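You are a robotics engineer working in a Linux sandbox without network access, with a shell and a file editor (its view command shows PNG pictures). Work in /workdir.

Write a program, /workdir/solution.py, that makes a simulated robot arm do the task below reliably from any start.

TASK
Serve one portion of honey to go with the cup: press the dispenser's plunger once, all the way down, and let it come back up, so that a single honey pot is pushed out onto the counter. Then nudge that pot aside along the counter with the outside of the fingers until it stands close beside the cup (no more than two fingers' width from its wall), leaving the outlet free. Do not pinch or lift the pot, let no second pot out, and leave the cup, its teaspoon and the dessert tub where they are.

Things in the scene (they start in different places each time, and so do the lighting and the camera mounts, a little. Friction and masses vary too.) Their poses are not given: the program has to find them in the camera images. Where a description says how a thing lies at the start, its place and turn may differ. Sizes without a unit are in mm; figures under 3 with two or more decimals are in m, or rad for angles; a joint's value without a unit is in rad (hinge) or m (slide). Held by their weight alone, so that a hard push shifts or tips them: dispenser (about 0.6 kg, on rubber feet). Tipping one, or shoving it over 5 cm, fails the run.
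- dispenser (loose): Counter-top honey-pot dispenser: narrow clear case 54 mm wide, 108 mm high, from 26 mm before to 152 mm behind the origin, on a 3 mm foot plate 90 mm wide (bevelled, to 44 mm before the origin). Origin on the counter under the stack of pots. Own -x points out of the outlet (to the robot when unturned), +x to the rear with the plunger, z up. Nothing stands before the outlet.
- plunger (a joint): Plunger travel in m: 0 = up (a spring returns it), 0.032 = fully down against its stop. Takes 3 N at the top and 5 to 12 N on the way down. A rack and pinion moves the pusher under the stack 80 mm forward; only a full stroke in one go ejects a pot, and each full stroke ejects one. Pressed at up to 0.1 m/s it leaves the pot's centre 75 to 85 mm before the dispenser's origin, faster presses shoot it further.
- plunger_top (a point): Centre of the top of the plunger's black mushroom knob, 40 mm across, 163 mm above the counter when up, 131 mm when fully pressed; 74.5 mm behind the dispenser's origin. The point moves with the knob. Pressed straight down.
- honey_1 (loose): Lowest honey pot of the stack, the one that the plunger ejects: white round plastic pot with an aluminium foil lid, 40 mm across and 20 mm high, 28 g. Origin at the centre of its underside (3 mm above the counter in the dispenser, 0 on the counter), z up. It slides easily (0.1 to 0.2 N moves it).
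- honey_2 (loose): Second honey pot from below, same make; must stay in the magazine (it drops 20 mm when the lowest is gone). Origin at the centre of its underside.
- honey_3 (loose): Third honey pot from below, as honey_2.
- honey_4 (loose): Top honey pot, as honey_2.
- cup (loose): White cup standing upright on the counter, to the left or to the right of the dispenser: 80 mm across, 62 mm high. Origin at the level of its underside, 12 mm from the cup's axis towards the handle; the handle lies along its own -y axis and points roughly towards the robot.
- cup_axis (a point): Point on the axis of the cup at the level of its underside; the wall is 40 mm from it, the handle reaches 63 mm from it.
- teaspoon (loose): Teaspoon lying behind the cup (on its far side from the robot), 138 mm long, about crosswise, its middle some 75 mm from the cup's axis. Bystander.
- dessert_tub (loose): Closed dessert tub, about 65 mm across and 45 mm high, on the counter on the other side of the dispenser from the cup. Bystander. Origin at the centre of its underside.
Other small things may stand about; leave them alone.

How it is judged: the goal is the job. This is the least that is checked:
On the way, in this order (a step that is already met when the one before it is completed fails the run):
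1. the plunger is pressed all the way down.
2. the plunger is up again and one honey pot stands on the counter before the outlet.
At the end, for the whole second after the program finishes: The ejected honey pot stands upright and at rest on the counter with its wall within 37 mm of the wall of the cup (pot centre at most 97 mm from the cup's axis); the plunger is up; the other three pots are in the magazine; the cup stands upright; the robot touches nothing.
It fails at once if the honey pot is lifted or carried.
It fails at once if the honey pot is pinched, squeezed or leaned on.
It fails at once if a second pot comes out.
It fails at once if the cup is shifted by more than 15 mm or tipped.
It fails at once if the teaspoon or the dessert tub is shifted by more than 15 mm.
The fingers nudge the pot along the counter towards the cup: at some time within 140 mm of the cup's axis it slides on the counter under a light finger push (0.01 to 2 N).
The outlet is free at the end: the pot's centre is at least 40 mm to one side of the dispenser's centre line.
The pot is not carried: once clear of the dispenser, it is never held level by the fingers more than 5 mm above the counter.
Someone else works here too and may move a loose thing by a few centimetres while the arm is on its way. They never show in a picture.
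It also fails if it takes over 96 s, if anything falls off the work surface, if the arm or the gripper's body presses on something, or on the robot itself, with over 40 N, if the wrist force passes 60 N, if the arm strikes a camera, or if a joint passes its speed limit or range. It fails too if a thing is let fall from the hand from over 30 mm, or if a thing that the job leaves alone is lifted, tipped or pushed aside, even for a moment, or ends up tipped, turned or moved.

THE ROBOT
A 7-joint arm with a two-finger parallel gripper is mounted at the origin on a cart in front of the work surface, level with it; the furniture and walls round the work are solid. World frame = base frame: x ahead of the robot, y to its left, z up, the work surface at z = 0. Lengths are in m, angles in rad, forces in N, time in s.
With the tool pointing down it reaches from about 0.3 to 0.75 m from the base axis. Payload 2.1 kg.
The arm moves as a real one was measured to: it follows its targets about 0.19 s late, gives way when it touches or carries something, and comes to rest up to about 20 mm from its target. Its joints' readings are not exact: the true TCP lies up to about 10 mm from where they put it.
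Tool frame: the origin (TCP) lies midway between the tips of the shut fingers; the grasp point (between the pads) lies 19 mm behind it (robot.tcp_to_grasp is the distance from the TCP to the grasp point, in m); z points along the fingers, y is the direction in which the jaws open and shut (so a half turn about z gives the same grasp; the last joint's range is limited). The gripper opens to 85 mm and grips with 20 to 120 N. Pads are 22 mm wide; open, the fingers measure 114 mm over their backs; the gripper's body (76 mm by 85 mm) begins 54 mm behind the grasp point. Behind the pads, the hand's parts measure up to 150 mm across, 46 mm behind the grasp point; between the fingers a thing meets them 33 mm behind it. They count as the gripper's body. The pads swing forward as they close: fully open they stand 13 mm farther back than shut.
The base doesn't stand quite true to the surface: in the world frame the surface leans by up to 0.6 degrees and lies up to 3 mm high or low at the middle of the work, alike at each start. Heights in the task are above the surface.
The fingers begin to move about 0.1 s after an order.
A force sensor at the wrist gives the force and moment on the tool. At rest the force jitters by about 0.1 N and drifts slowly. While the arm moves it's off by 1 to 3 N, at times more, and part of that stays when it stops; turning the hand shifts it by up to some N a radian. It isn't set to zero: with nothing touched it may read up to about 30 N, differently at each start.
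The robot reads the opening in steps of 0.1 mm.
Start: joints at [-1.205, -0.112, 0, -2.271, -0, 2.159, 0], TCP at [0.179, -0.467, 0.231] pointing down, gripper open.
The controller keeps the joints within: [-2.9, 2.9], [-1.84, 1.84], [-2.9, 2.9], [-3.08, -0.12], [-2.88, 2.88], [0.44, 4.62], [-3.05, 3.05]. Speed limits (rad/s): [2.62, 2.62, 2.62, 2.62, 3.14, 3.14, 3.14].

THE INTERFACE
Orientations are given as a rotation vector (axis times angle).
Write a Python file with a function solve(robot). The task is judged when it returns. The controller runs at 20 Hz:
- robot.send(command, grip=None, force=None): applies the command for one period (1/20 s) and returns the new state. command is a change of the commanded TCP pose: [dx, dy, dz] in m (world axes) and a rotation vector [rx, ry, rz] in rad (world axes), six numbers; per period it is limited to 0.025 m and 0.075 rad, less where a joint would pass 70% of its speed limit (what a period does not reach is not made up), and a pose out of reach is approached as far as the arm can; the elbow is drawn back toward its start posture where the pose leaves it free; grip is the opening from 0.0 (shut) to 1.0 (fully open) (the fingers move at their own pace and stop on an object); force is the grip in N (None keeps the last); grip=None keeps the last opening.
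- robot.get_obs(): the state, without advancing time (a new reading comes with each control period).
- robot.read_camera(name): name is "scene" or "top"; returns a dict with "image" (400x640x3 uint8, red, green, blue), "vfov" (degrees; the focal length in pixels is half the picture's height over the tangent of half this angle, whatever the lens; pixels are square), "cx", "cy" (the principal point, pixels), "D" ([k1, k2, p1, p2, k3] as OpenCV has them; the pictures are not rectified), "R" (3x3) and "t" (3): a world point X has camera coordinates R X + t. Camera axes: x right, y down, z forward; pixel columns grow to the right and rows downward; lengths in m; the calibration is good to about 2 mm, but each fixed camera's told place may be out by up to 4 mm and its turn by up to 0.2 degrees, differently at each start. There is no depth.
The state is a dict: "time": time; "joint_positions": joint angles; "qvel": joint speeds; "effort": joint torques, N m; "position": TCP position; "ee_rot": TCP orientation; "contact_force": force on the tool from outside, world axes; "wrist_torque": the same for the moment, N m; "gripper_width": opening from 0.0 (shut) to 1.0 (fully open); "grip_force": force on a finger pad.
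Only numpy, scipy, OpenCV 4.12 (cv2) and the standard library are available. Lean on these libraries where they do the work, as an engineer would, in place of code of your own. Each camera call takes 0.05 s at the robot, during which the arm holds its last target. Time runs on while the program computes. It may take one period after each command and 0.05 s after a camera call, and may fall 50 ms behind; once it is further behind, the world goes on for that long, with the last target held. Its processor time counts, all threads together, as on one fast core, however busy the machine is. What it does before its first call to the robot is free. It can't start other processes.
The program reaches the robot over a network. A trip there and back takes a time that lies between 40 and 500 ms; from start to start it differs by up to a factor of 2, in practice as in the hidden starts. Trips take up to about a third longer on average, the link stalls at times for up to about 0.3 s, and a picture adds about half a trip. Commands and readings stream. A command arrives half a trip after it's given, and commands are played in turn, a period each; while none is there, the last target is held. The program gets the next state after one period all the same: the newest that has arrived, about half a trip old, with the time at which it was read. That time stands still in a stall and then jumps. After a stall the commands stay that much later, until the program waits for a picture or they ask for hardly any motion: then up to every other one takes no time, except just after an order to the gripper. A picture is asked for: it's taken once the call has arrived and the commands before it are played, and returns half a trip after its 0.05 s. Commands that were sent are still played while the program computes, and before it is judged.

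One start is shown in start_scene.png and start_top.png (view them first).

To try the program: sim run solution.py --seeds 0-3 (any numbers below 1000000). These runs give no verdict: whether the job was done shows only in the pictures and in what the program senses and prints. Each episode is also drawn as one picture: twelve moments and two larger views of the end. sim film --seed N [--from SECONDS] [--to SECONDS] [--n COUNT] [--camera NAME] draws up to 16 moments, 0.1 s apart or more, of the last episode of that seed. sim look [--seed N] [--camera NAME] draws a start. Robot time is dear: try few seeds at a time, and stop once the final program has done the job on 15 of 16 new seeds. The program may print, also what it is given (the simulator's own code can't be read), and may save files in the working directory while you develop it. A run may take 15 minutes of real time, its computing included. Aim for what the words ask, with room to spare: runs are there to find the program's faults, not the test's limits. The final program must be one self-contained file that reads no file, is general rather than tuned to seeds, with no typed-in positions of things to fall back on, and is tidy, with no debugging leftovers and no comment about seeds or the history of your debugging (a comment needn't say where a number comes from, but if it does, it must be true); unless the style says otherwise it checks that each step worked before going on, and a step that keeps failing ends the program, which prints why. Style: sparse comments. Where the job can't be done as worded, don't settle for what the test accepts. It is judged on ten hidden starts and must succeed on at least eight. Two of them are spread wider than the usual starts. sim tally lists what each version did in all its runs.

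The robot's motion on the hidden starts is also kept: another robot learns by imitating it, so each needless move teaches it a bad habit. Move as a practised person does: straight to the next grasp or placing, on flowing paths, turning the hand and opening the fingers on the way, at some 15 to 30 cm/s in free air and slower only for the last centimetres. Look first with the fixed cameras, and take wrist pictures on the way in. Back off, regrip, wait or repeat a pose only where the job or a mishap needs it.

View /workdir/start_scene.png

View /workdir/start_top.png

```bash
cd /workdir; ls -la; sim --help; sim run --help; sim look --help; sim film --help; python3 -V; nproc
```

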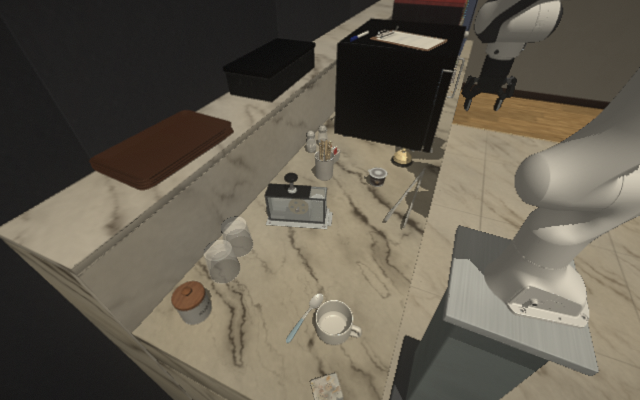

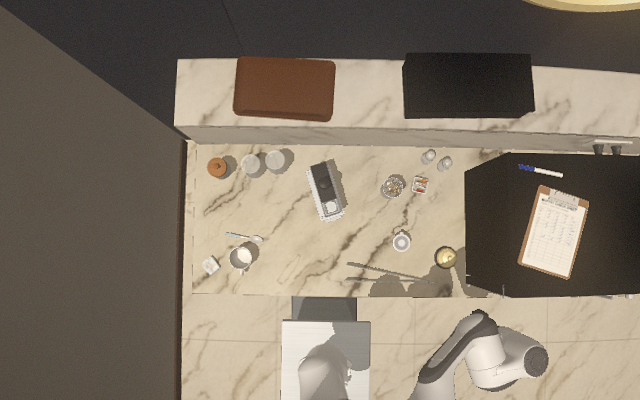

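```text
total 720
drwxr-xr-x  3 agent agent   4096 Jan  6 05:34 .
drwxr-xr-x 23 root  root    4096 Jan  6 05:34 ..
drwxr-xr-x  2 agent agent   4096 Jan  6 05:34 pics
-rw-r--r--  1 agent agent 317330 Jan  1  1970 start_scene.png
-rw-r--r--  1 agent agent 405463 Jan  1  1970 start_top.png
usage: sim [-h] {run,look,film,tally} ...

positional arguments:
  {run,look,film,tally}

options:
  -h, --help            show this help message and exit
usage: sim run [-h] [--seeds SEEDS] [--film] program

positional arguments:
  program

options:
  -h, --help     show this help message and exit
  --seeds SEEDS
  --film
usage: sim look [-h] [--seed SEED] [--camera CAMERA]

options:
  -h, --help       show this help message and exit
  --seed SEED
  --camera CAMERA
usage: sim film [-h] [--seed SEED] [--from START] [--to STOP] [--n N]
                [--camera CAMERA]

options:
  -h, --help       show this help message and exit
  --seed SEED
  --from START
  --to STOP
  --n N
  --camera CAMERA
Python 3.13.15
4
```

```bash
cd /workdir; for s in 0 1; do sim look --seed $s; done; sim look --seed 2 --camera top; ls -la pics; python3 -c "
import cv2; print(cv2.imread('start_top.png').shape)
import matplotlib"; sim tally
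```

```text
picture: /workdir/pics/look_1.png
picture: /workdir/pics/look_2.png
picture: /workdir/pics/look_3.png
total 1060
drwxr-xr-x 2 agent agent   4096 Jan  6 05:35 .
drwxr-xr-x 3 agent agent   4096 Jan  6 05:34 ..
-rw-r--r-- 1 agent agent 315078 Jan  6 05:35 look_1.png
-rw-r--r-- 1 agent agent 329041 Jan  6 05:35 look_2.png
-rw-r--r-- 1 agent agent 429509 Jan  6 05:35 look_3.png
(400, 640, 3)
no runs yet
Traceback (most recent call last):
  File "<string>", line 3, in <module>
    import matplotlib
ModuleNotFoundError: No module named 'matplotlib'
```

```bash
cd /workdir; mkdir -p data; cat > grab.py <<'E'
import numpy as np, pickle, time, os
def solve(robot):
    o=robot.get_obs()
    d={n:robot.read_camera(n) for n in ("top","scene")}
    d['top2']=robot.read_camera('top')
    d['obs']=o
    k=len([f for f in os.listdir('/workdir/data') if f.startswith('g')])
    pickle.dump(d,open('/workdir/data/g%02d.pkl'%k,'wb'))
    print(k, robot.get_obs()['time'])
    if k==0:
        print(o, robot.tcp_to_grasp, dir(robot))
        for n in ('top','scene'): print({a:b for a,b in d[n].items() if a!='image'})
E
sim run grab.py --seeds 0-11; ls data pics
```

```text
seed 0: ran (3.37 s)
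  peaks (forces smoothed over 0.04 s; joint_speed as a share of its limit): {'wrist_N': 0.04, 'joint_speed': 0.0}
  printed:
    2 1.825
seed 1: ran (2.88 s)
  peaks (forces smoothed over 0.04 s; joint_speed as a share of its limit): {'wrist_N': 0.04, 'joint_speed': 0.0}
  printed:
    1 1.4167
seed 2: ran (2.54 s)
  peaks (forces smoothed over 0.04 s; joint_speed as a share of its limit): {'wrist_N': 0.04, 'joint_speed': 0.0}
  printed:
    0 1.1083
    {'time': 0.0, 'joint_positions': array([-1.20499710e+00, -1.03961181e-01,  1.55028092e-06, -2.27002829e+00,
           -4.72933515e-06,  2.15932838e+00,  4.48846195e-07]), 'qvel': array([ 1.20723451e-03,  4.22180423e-04,  1.02958062e-03, -1.57190752e-03,
            8.68922673e-04,  8.14268686e-04, -6.45294035e-05]), 'effort': array([  0.17348979, -27.91681433,   0.11697635,  23.36421572,
             0.67274338,   2.55247786,  -0.07252653]), 'position': array([ 0.17869813, -0.46652847,  0.22785687]), 'ee_rot': array([-2.58527779,  1.77817559,  0.0087144 ]), 'contact_force': array([ -0.38788955,  -3.68510806, -14.46770293]), 'wrist_torque': array([ 0.09765788, -0.20906327,  0.04904797]), 'grip_force': 0.0, 'gripper_width': 0.9999063231850116} 0.0187 ['Unreachable', '__class__', '__delattr__', '__dict__', '__dir__', '__doc__', '__eq__', '__format__', '__ge__', '__getattribute__', '__getstate__', '__gt__', '__hash__', '__init__', '__init_subclass__', '__le__', '__lt__', '__module__', '__ne__', '__new__', '__reduce__', '__reduce_ex__', '__repr__', '__setattr__', '__sizeof__', '__str__', '__subclasshook__', '__weakref__', 'get_obs', 'read_camera', 'send', 'tcp_to_grasp']
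    {'vfov': 51.853803992207546, 'cx': 316.82528122533125, 'cy': 210.5228883938681, 'D': array([-0.10384593,  0.        ,  0.        ,  0.        ,  0.        ]), 'R': array([[-2.91315350e-02, -9.99575475e-01, -4.73040277e-04],
           [-9.98507323e-01,  2.91222716e-02, -4.62062709e-02],
           [ 4.62004312e-02, -8.73725416e-04, -9.98931808e-01]]), 't': array([0.04497672, 0.54005657, 1.4626143 ])}
    {'vfov': 67.10579161285507, 'cx': 320.64115360511227, 'cy': 201.37223850357327, 'D': array([0.01733349, 0.        , 0.        , 0.        , 0.        ]), 'R': array([[-0.90694307, -0.42110566,  0.01114879],
           [-0.29050727,  0.60606705, -0.74046489],
           [ 0.30505704, -0.67479831, -0.67200256]]), 't': array([0.48905661, 0.23193665, 0.77232471])}
seed 3: ran (2.84 s)
  peaks (forces smoothed over 0.04 s; joint_speed as a share of its limit): {'wrist_N': 0.04, 'joint_speed': 0.0}
  printed:
    3 1.3917
seed 4: ran (3.04 s)
  peaks (forces smoothed over 0.04 s; joint_speed as a share of its limit): {'wrist_N': 0.04, 'joint_speed': 0.0}
  printed:
    5 1.575
seed 5: ran (2.87 s)
  peaks (forces smoothed over 0.04 s; joint_speed as a share of its limit): {'wrist_N': 0.04, 'joint_speed': 0.0}
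  printed:
    4 1.4417
seed 6: ran (2.73 s)
  peaks (forces smoothed over 0.04 s; joint_speed as a share of its limit): {'wrist_N': 0.04, 'joint_speed': 0.0}
  printed:
    6 1.3083
seed 7: ran (2.78 s)
  peaks (forces smoothed over 0.04 s; joint_speed as a share of its limit): {'wrist_N': 0.04, 'joint_speed': 0.0}
  printed:
    7 1.275
seed 8: ran (3.05 s)
  peaks (forces smoothed over 0.04 s; joint_speed as a share of its limit): {'wrist_N': 0.04, 'joint_speed': 0.0}
  printed:
    9 1.5917
seed 9: ran (2.96 s)
  peaks (forces smoothed over 0.04 s; joint_speed as a share of its limit): {'wrist_N': 0.04, 'joint_speed': 0.0}
  printed:
    8 1.5
seed 10: ran (2.94 s)
  peaks (forces smoothed over 0.04 s; joint_speed as a share of its limit): {'wrist_N': 0.04, 'joint_speed': 0.0}
  printed:
    10 1.4833
seed 11: ran (3.09 s)
  peaks (forces smoothed over 0.04 s; joint_speed as a share of its limit): {'wrist_N': 0.04, 'joint_speed': 0.0}
  printed:
    11 1.5917
12 run
data:
g00.pkl
g01.pkl
g02.pkl
g03.pkl
g04.pkl
g05.pkl
g06.pkl
g07.pkl
g08.pkl
g09.pkl
g10.pkl
g11.pkl

pics:
look_1.png
look_2.png
look_3.png
```

```bash
cd /workdir; cat > util.py <<'E'
import numpy as np, cv2, pickle, glob
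def K(c):
    f=200/np.tan(np.radians(c['vfov'])/2); return np.array([[f,0,c['cx']],[0,f,c['cy']],[0,0,1]])
def proj(c,X):
    X=np.asarray(X,float); P=X@c['R'].T+c['t']; u=P[...,:2]/P[...,2:]
    u=u*(1+c['D'][0]*(u**2).sum(-1,keepdims=True)); k=K(c)
    return u*k[0,0]+k[:2,2]
def ortho(c,z,x=(0.2,0.85),y=(-0.45,0.45),r=0.001):
    xs=np.arange(x[1],x[0],-r); ys=np.arange(y[1],y[0],-r)
    G=np.stack(np.broadcast_arrays(xs[:,None],ys[None,:],z),-1)
    p=proj(c,G).astype(np.float32)
    return cv2.remap(c['image'],p[...,0],p[...,1],cv2.INTER_CUBIC)
def load(k): return pickle.load(open('data/g%02d.pkl'%k,'rb'))
def save(n,im): cv2.imwrite(n,im[...,::-1])
def grid(ims,n):
    ims=list(ims)
    while len(ims)%n: ims.append(ims[0]*0)
    return np.vstack([np.hstack(ims[i:i+n]) for i in range(0,len(ims),n)])
E
python3 -c "
from util import *
for k in range(12):
    d=load(k)
    print([ (np.round(-d[n]['R'].T@d[n]['t'],3),round(d[n]['vfov'],1),d[n]['D'][0].round(3)) for n in ('top','scene')], np.std(d['top']['image'].astype(float)-d['top2']['image']))
save('a.png',grid([ortho(load(k)['top'],0,r=0.0014) for k in range(12)],3))
save('b.png',grid([load(k)['scene']['image'] for k in range(12)],3))
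"
```

View /workdir/a.png

View /workdir/b.png

```text
[(array([0.473, 0.031, 1.486]), 51.9, np.float64(-0.104)), (array([0.275, 0.587, 0.685]), 67.1, np.float64(0.017))] 4.309401672135369
[(array([0.488, 0.037, 1.459]), 51.9, np.float64(-0.104)), (array([0.295, 0.606, 0.679]), 67.1, np.float64(0.017))] 4.181744917457391
[(array([0.486, 0.048, 1.462]), 51.9, np.float64(-0.104)), (array([0.279, 0.588, 0.675]), 67.1, np.float64(0.017))] 3.790046049242349
[(array([0.488, 0.03 , 1.481]), 51.9, np.float64(-0.104)), (array([0.284, 0.598, 0.689]), 67.1, np.float64(0.017))] 3.885245054294171
[(array([0.464, 0.036, 1.486]), 51.9, np.float64(-0.104)), (array([0.285, 0.615, 0.677]), 67.1, np.float64(0.017))] 4.55867265065323
[(array([0.49 , 0.035, 1.457]), 51.9, np.float64(-0.104)), (array([0.291, 0.609, 0.699]), 67.1, np.float64(0.017))] 4.565545505403153
[(array([0.473, 0.017, 1.486]), 51.9, np.float64(-0.104)), (array([0.297, 0.615, 0.7  ]), 67.1, np.float64(0.017))] 3.6752195516155277
[(array([0.49 , 0.047, 1.455]), 51.9, np.float64(-0.104)), (array([0.266, 0.593, 0.673]), 67.1, np.float64(0.017))] 4.64115180542197
[(array([0.46 , 0.03 , 1.482]), 51.9, np.float64(-0.104)), (array([0.277, 0.62 , 0.676]), 67.1, np.float64(0.017))] 4.5912215941853045
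[(array([0.463, 0.043, 1.476]), 51.9, np.float64(-0.104)), (array([0.263, 0.607, 0.696]), 67.1, np.float64(0.017))] 4.508171587318737
[(array([0.477, 0.034, 1.489]), 51.9, np.float64(-0.104)), (array([0.266, 0.608, 0.674]), 67.1, np.float64(0.017))] 3.6723524256321864
[(array([0.466, 0.035, 1.457]), 51.9, np.float64(-0.104)), (array([0.267, 0.612, 0.697]), 67.1, np.float64(0.017))] 4.3529931472805
```

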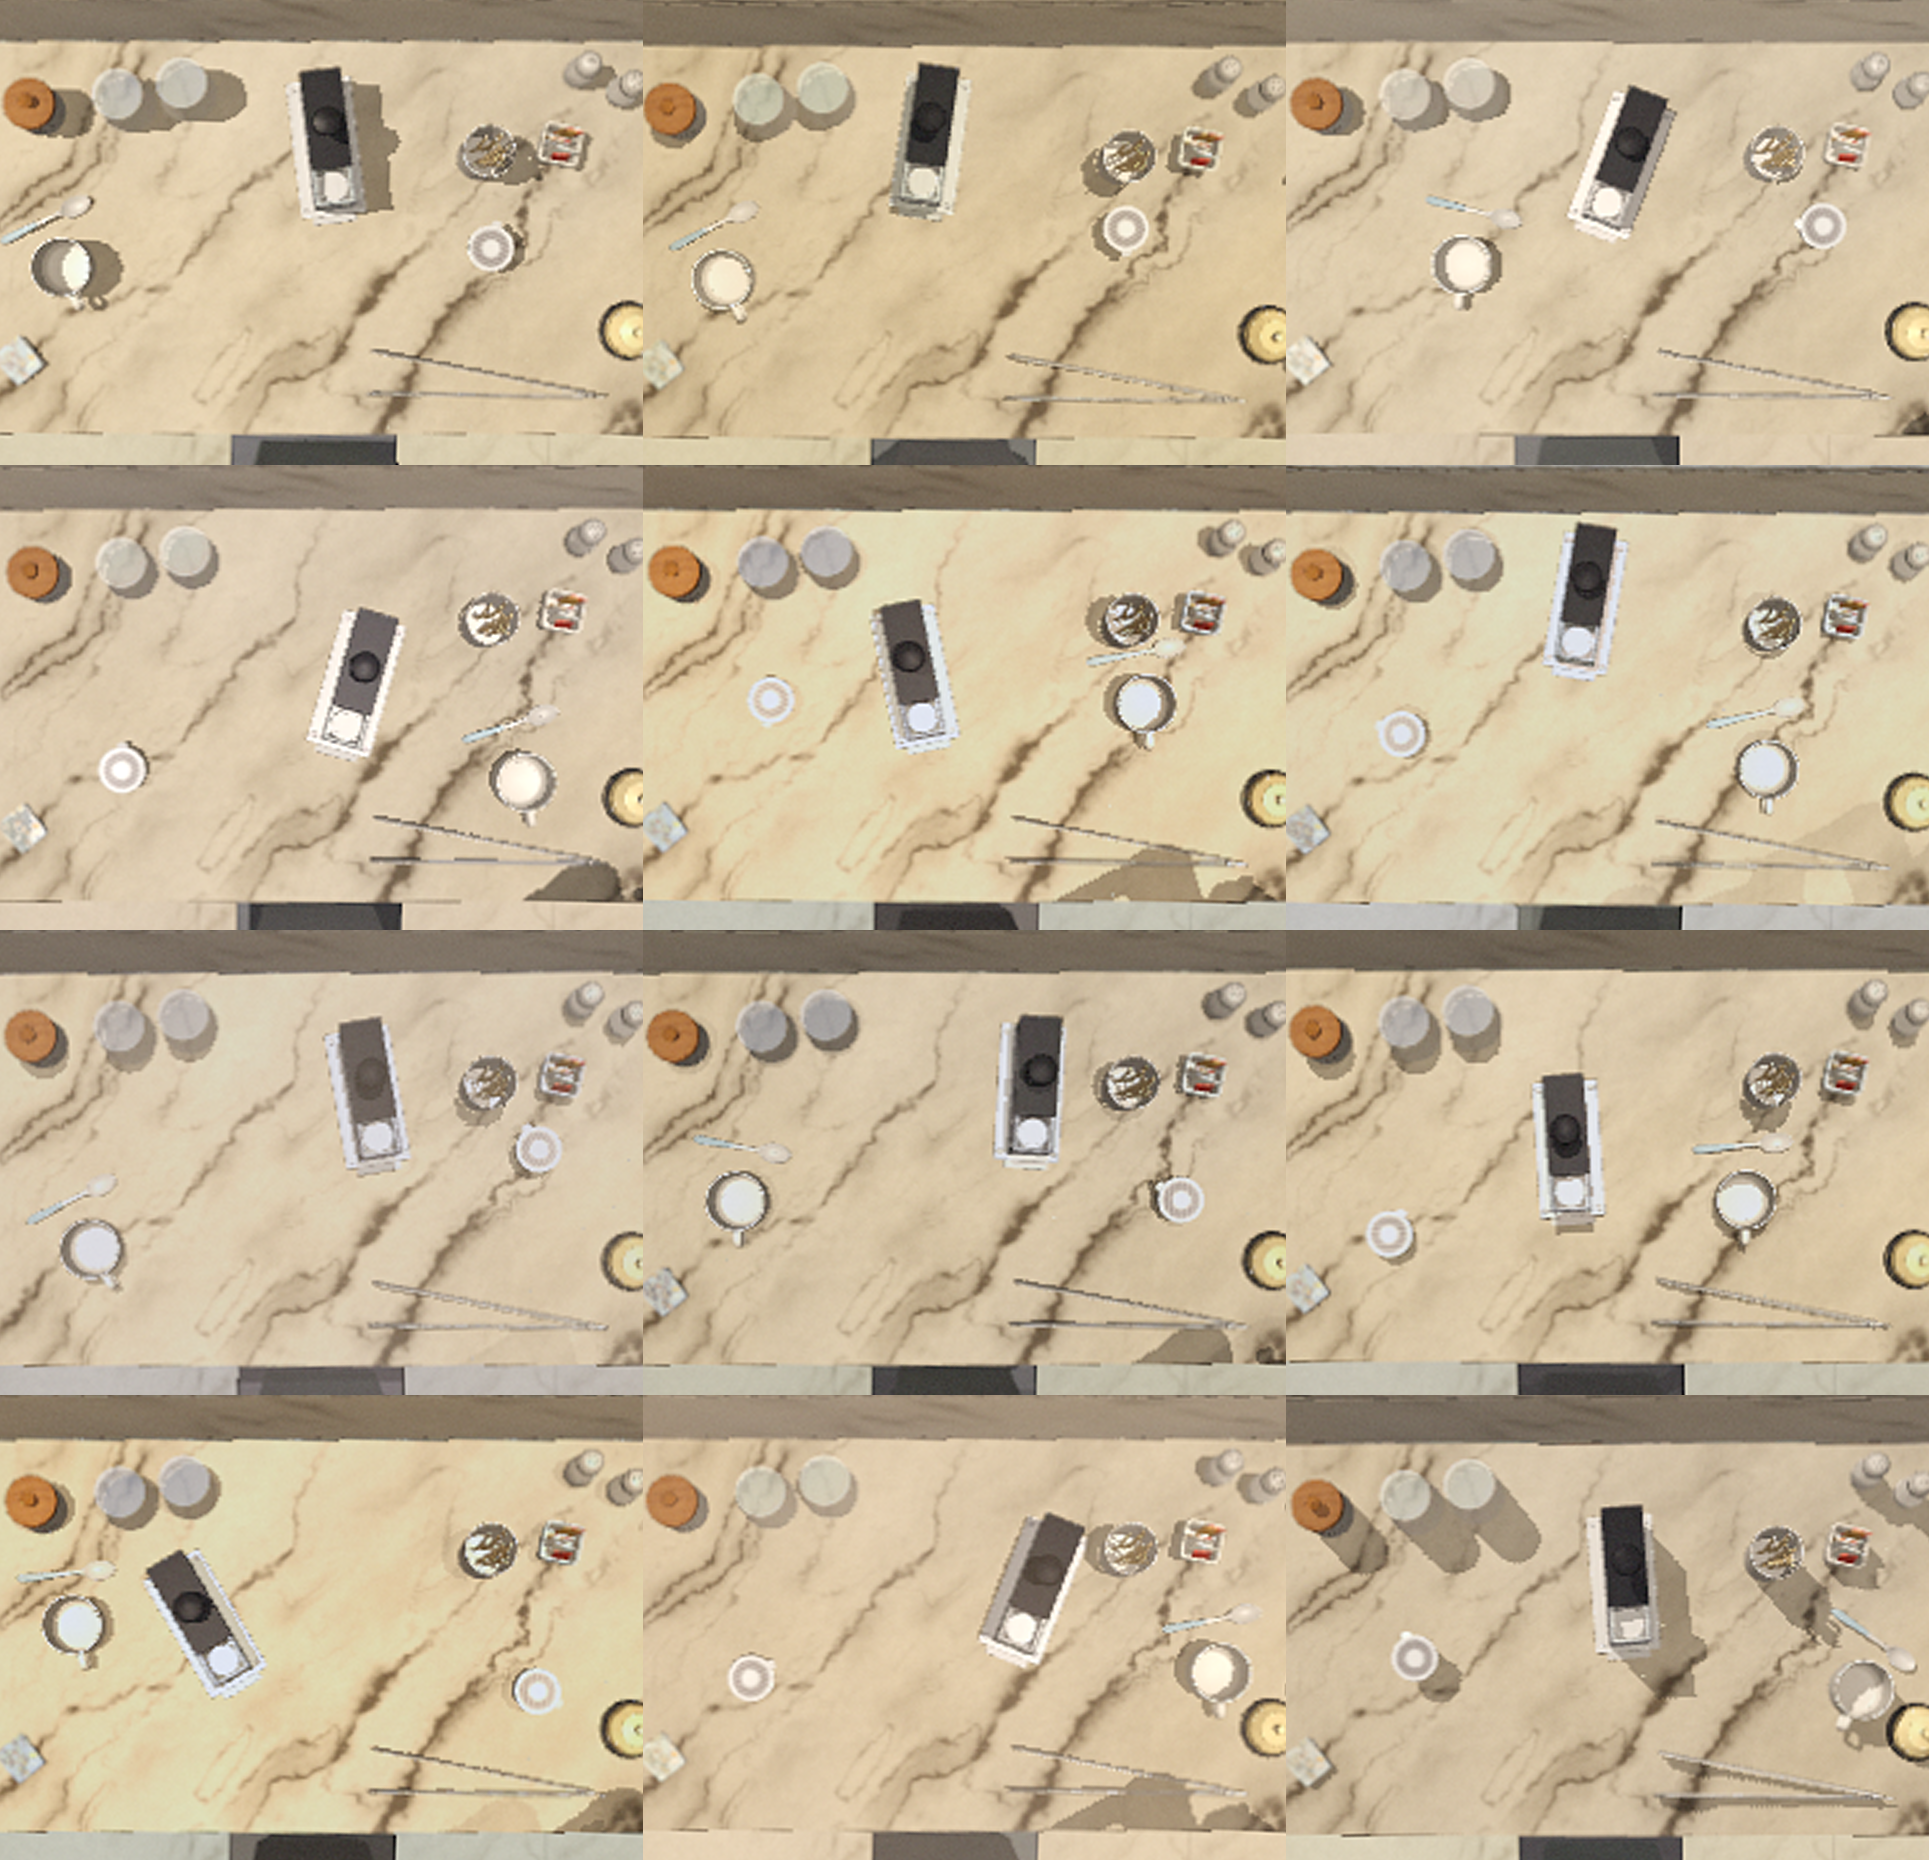

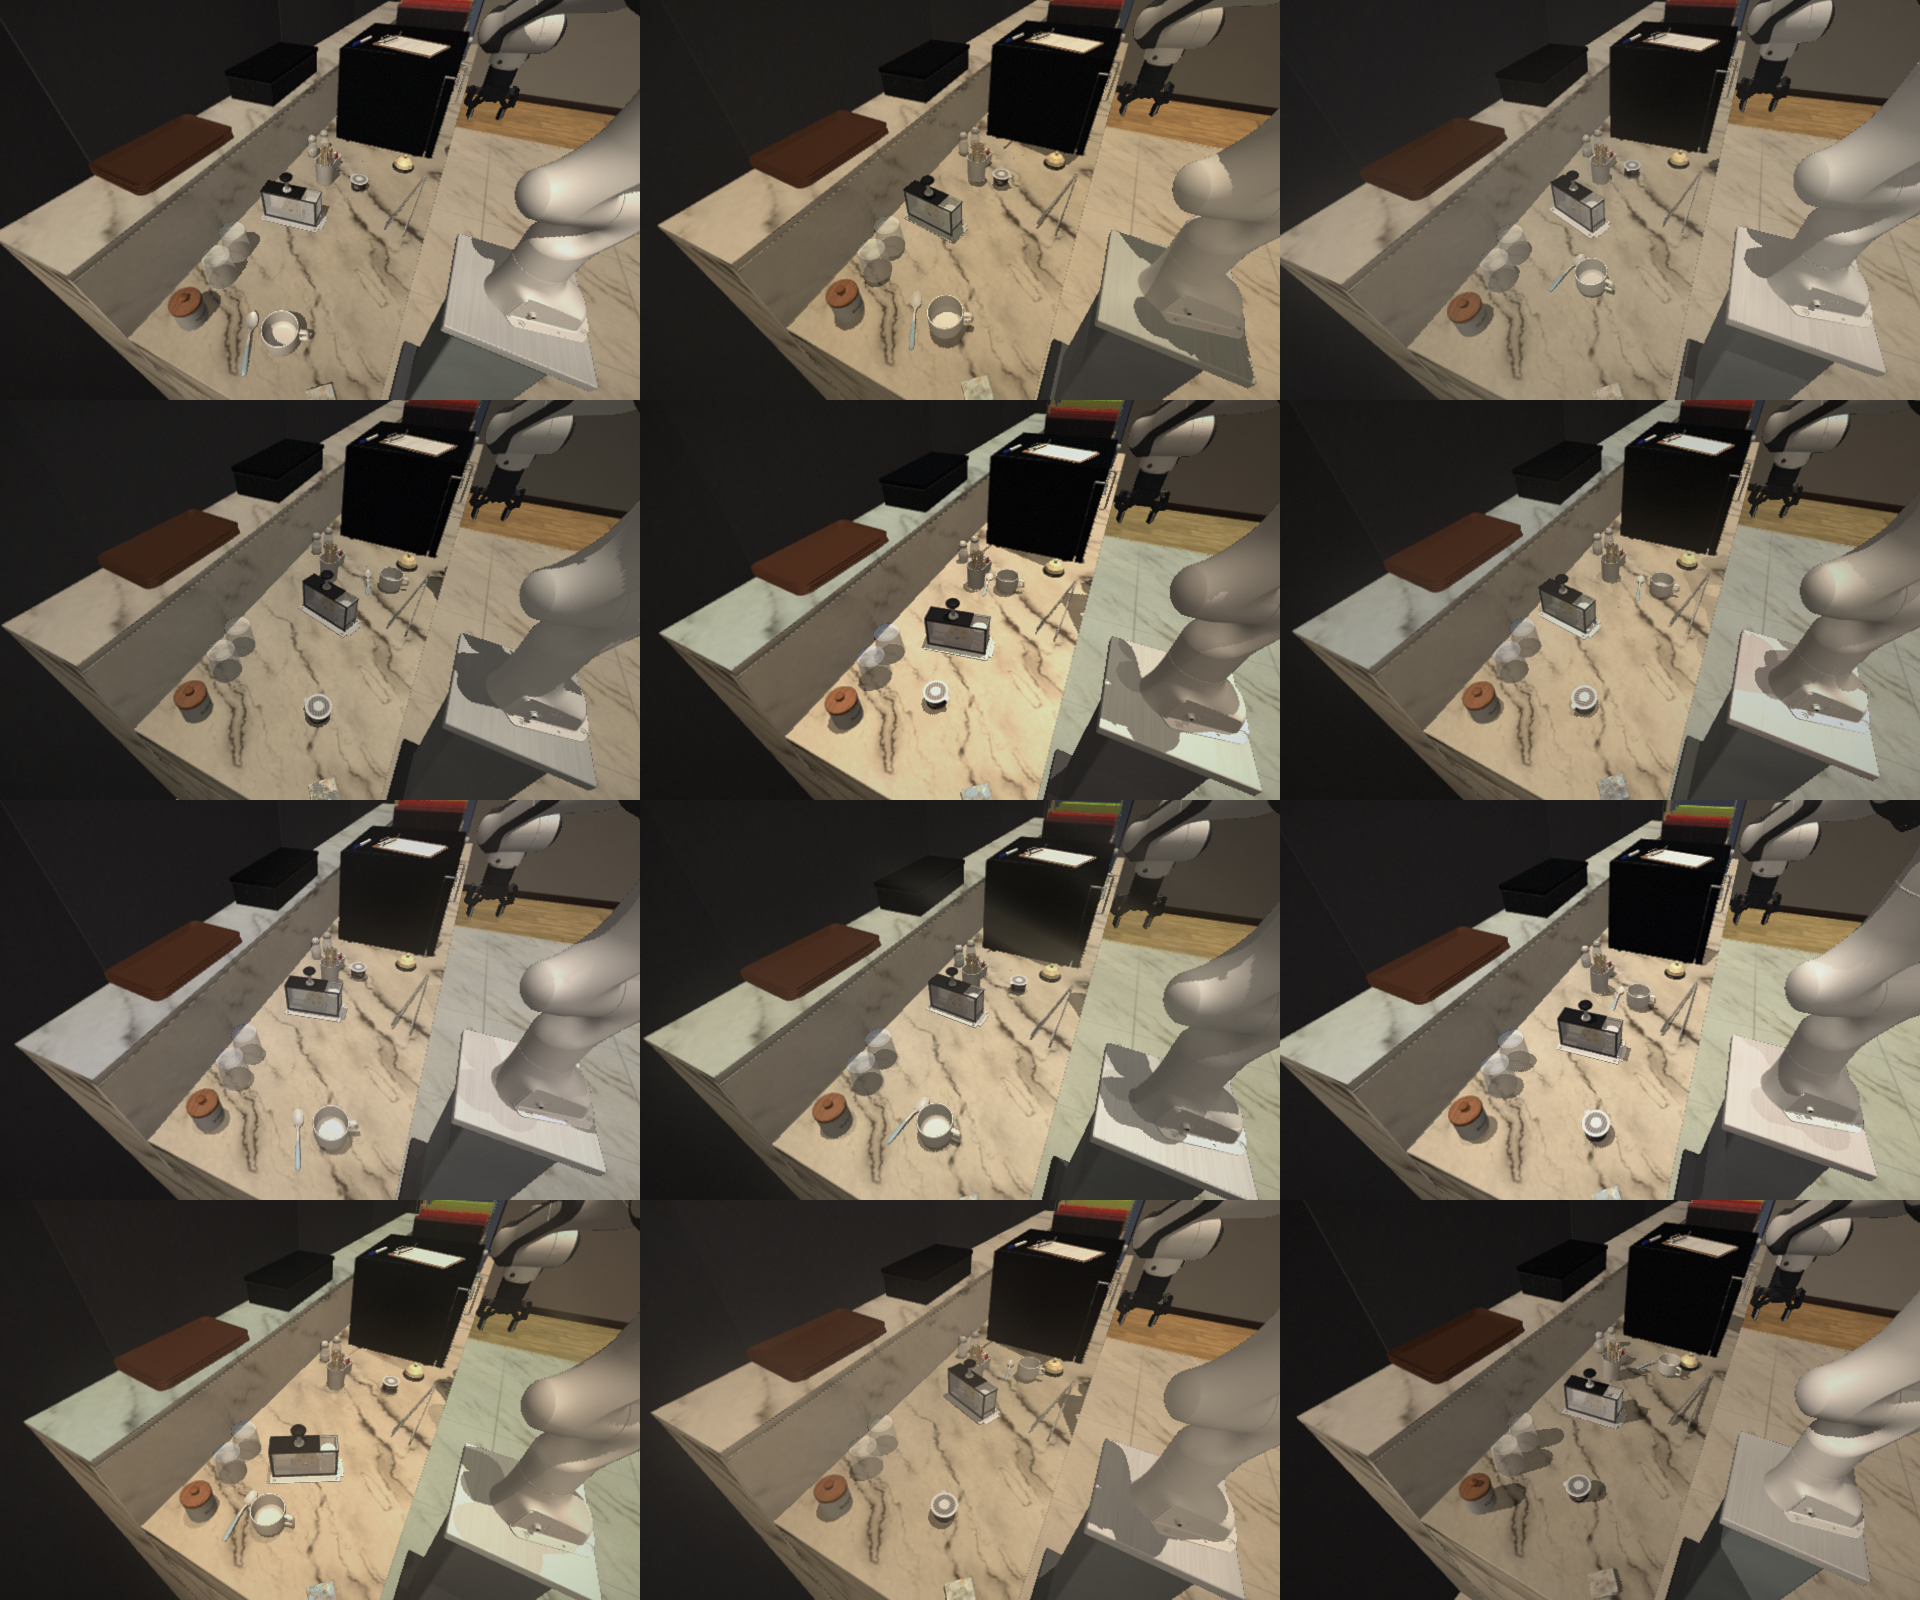

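```bash
cd /workdir; python3 -c "
from util import *
D={0:(.63,0),1:(.63,.05),3:(.55,-.04),6:(.61,-.06),9:(.53,.16),11:(.59,0)}
C={0:(.47,.36),1:(.46,.34),3:(.41,-.28),6:(.41,.32),9:(.52,.34),11:(.44,-.35)}
ims=[]
def crop(c,X,w=40):
    p=proj(c,X); return cv2.resize(cv2.getRectSubPix(c['image'],(2*w+1,2*w+1),tuple(np.round(p).astype(float))),(400,400),interpolation=cv2.INTER_CUBIC)
for k in D:
    d=load(k)
    ims+=[crop(d['top'],(*D[k],.06)),crop(d['scene'],(*D[k],.06),45),crop(d['top'],(*C[k],.03),25),crop(d['scene'],(*C[k],.03),32)]
save('a.png',grid(ims[:12],4));save('b.png',grid(ims[12:],4))
"
```

View /workdir/a.png

View /workdir/b.png

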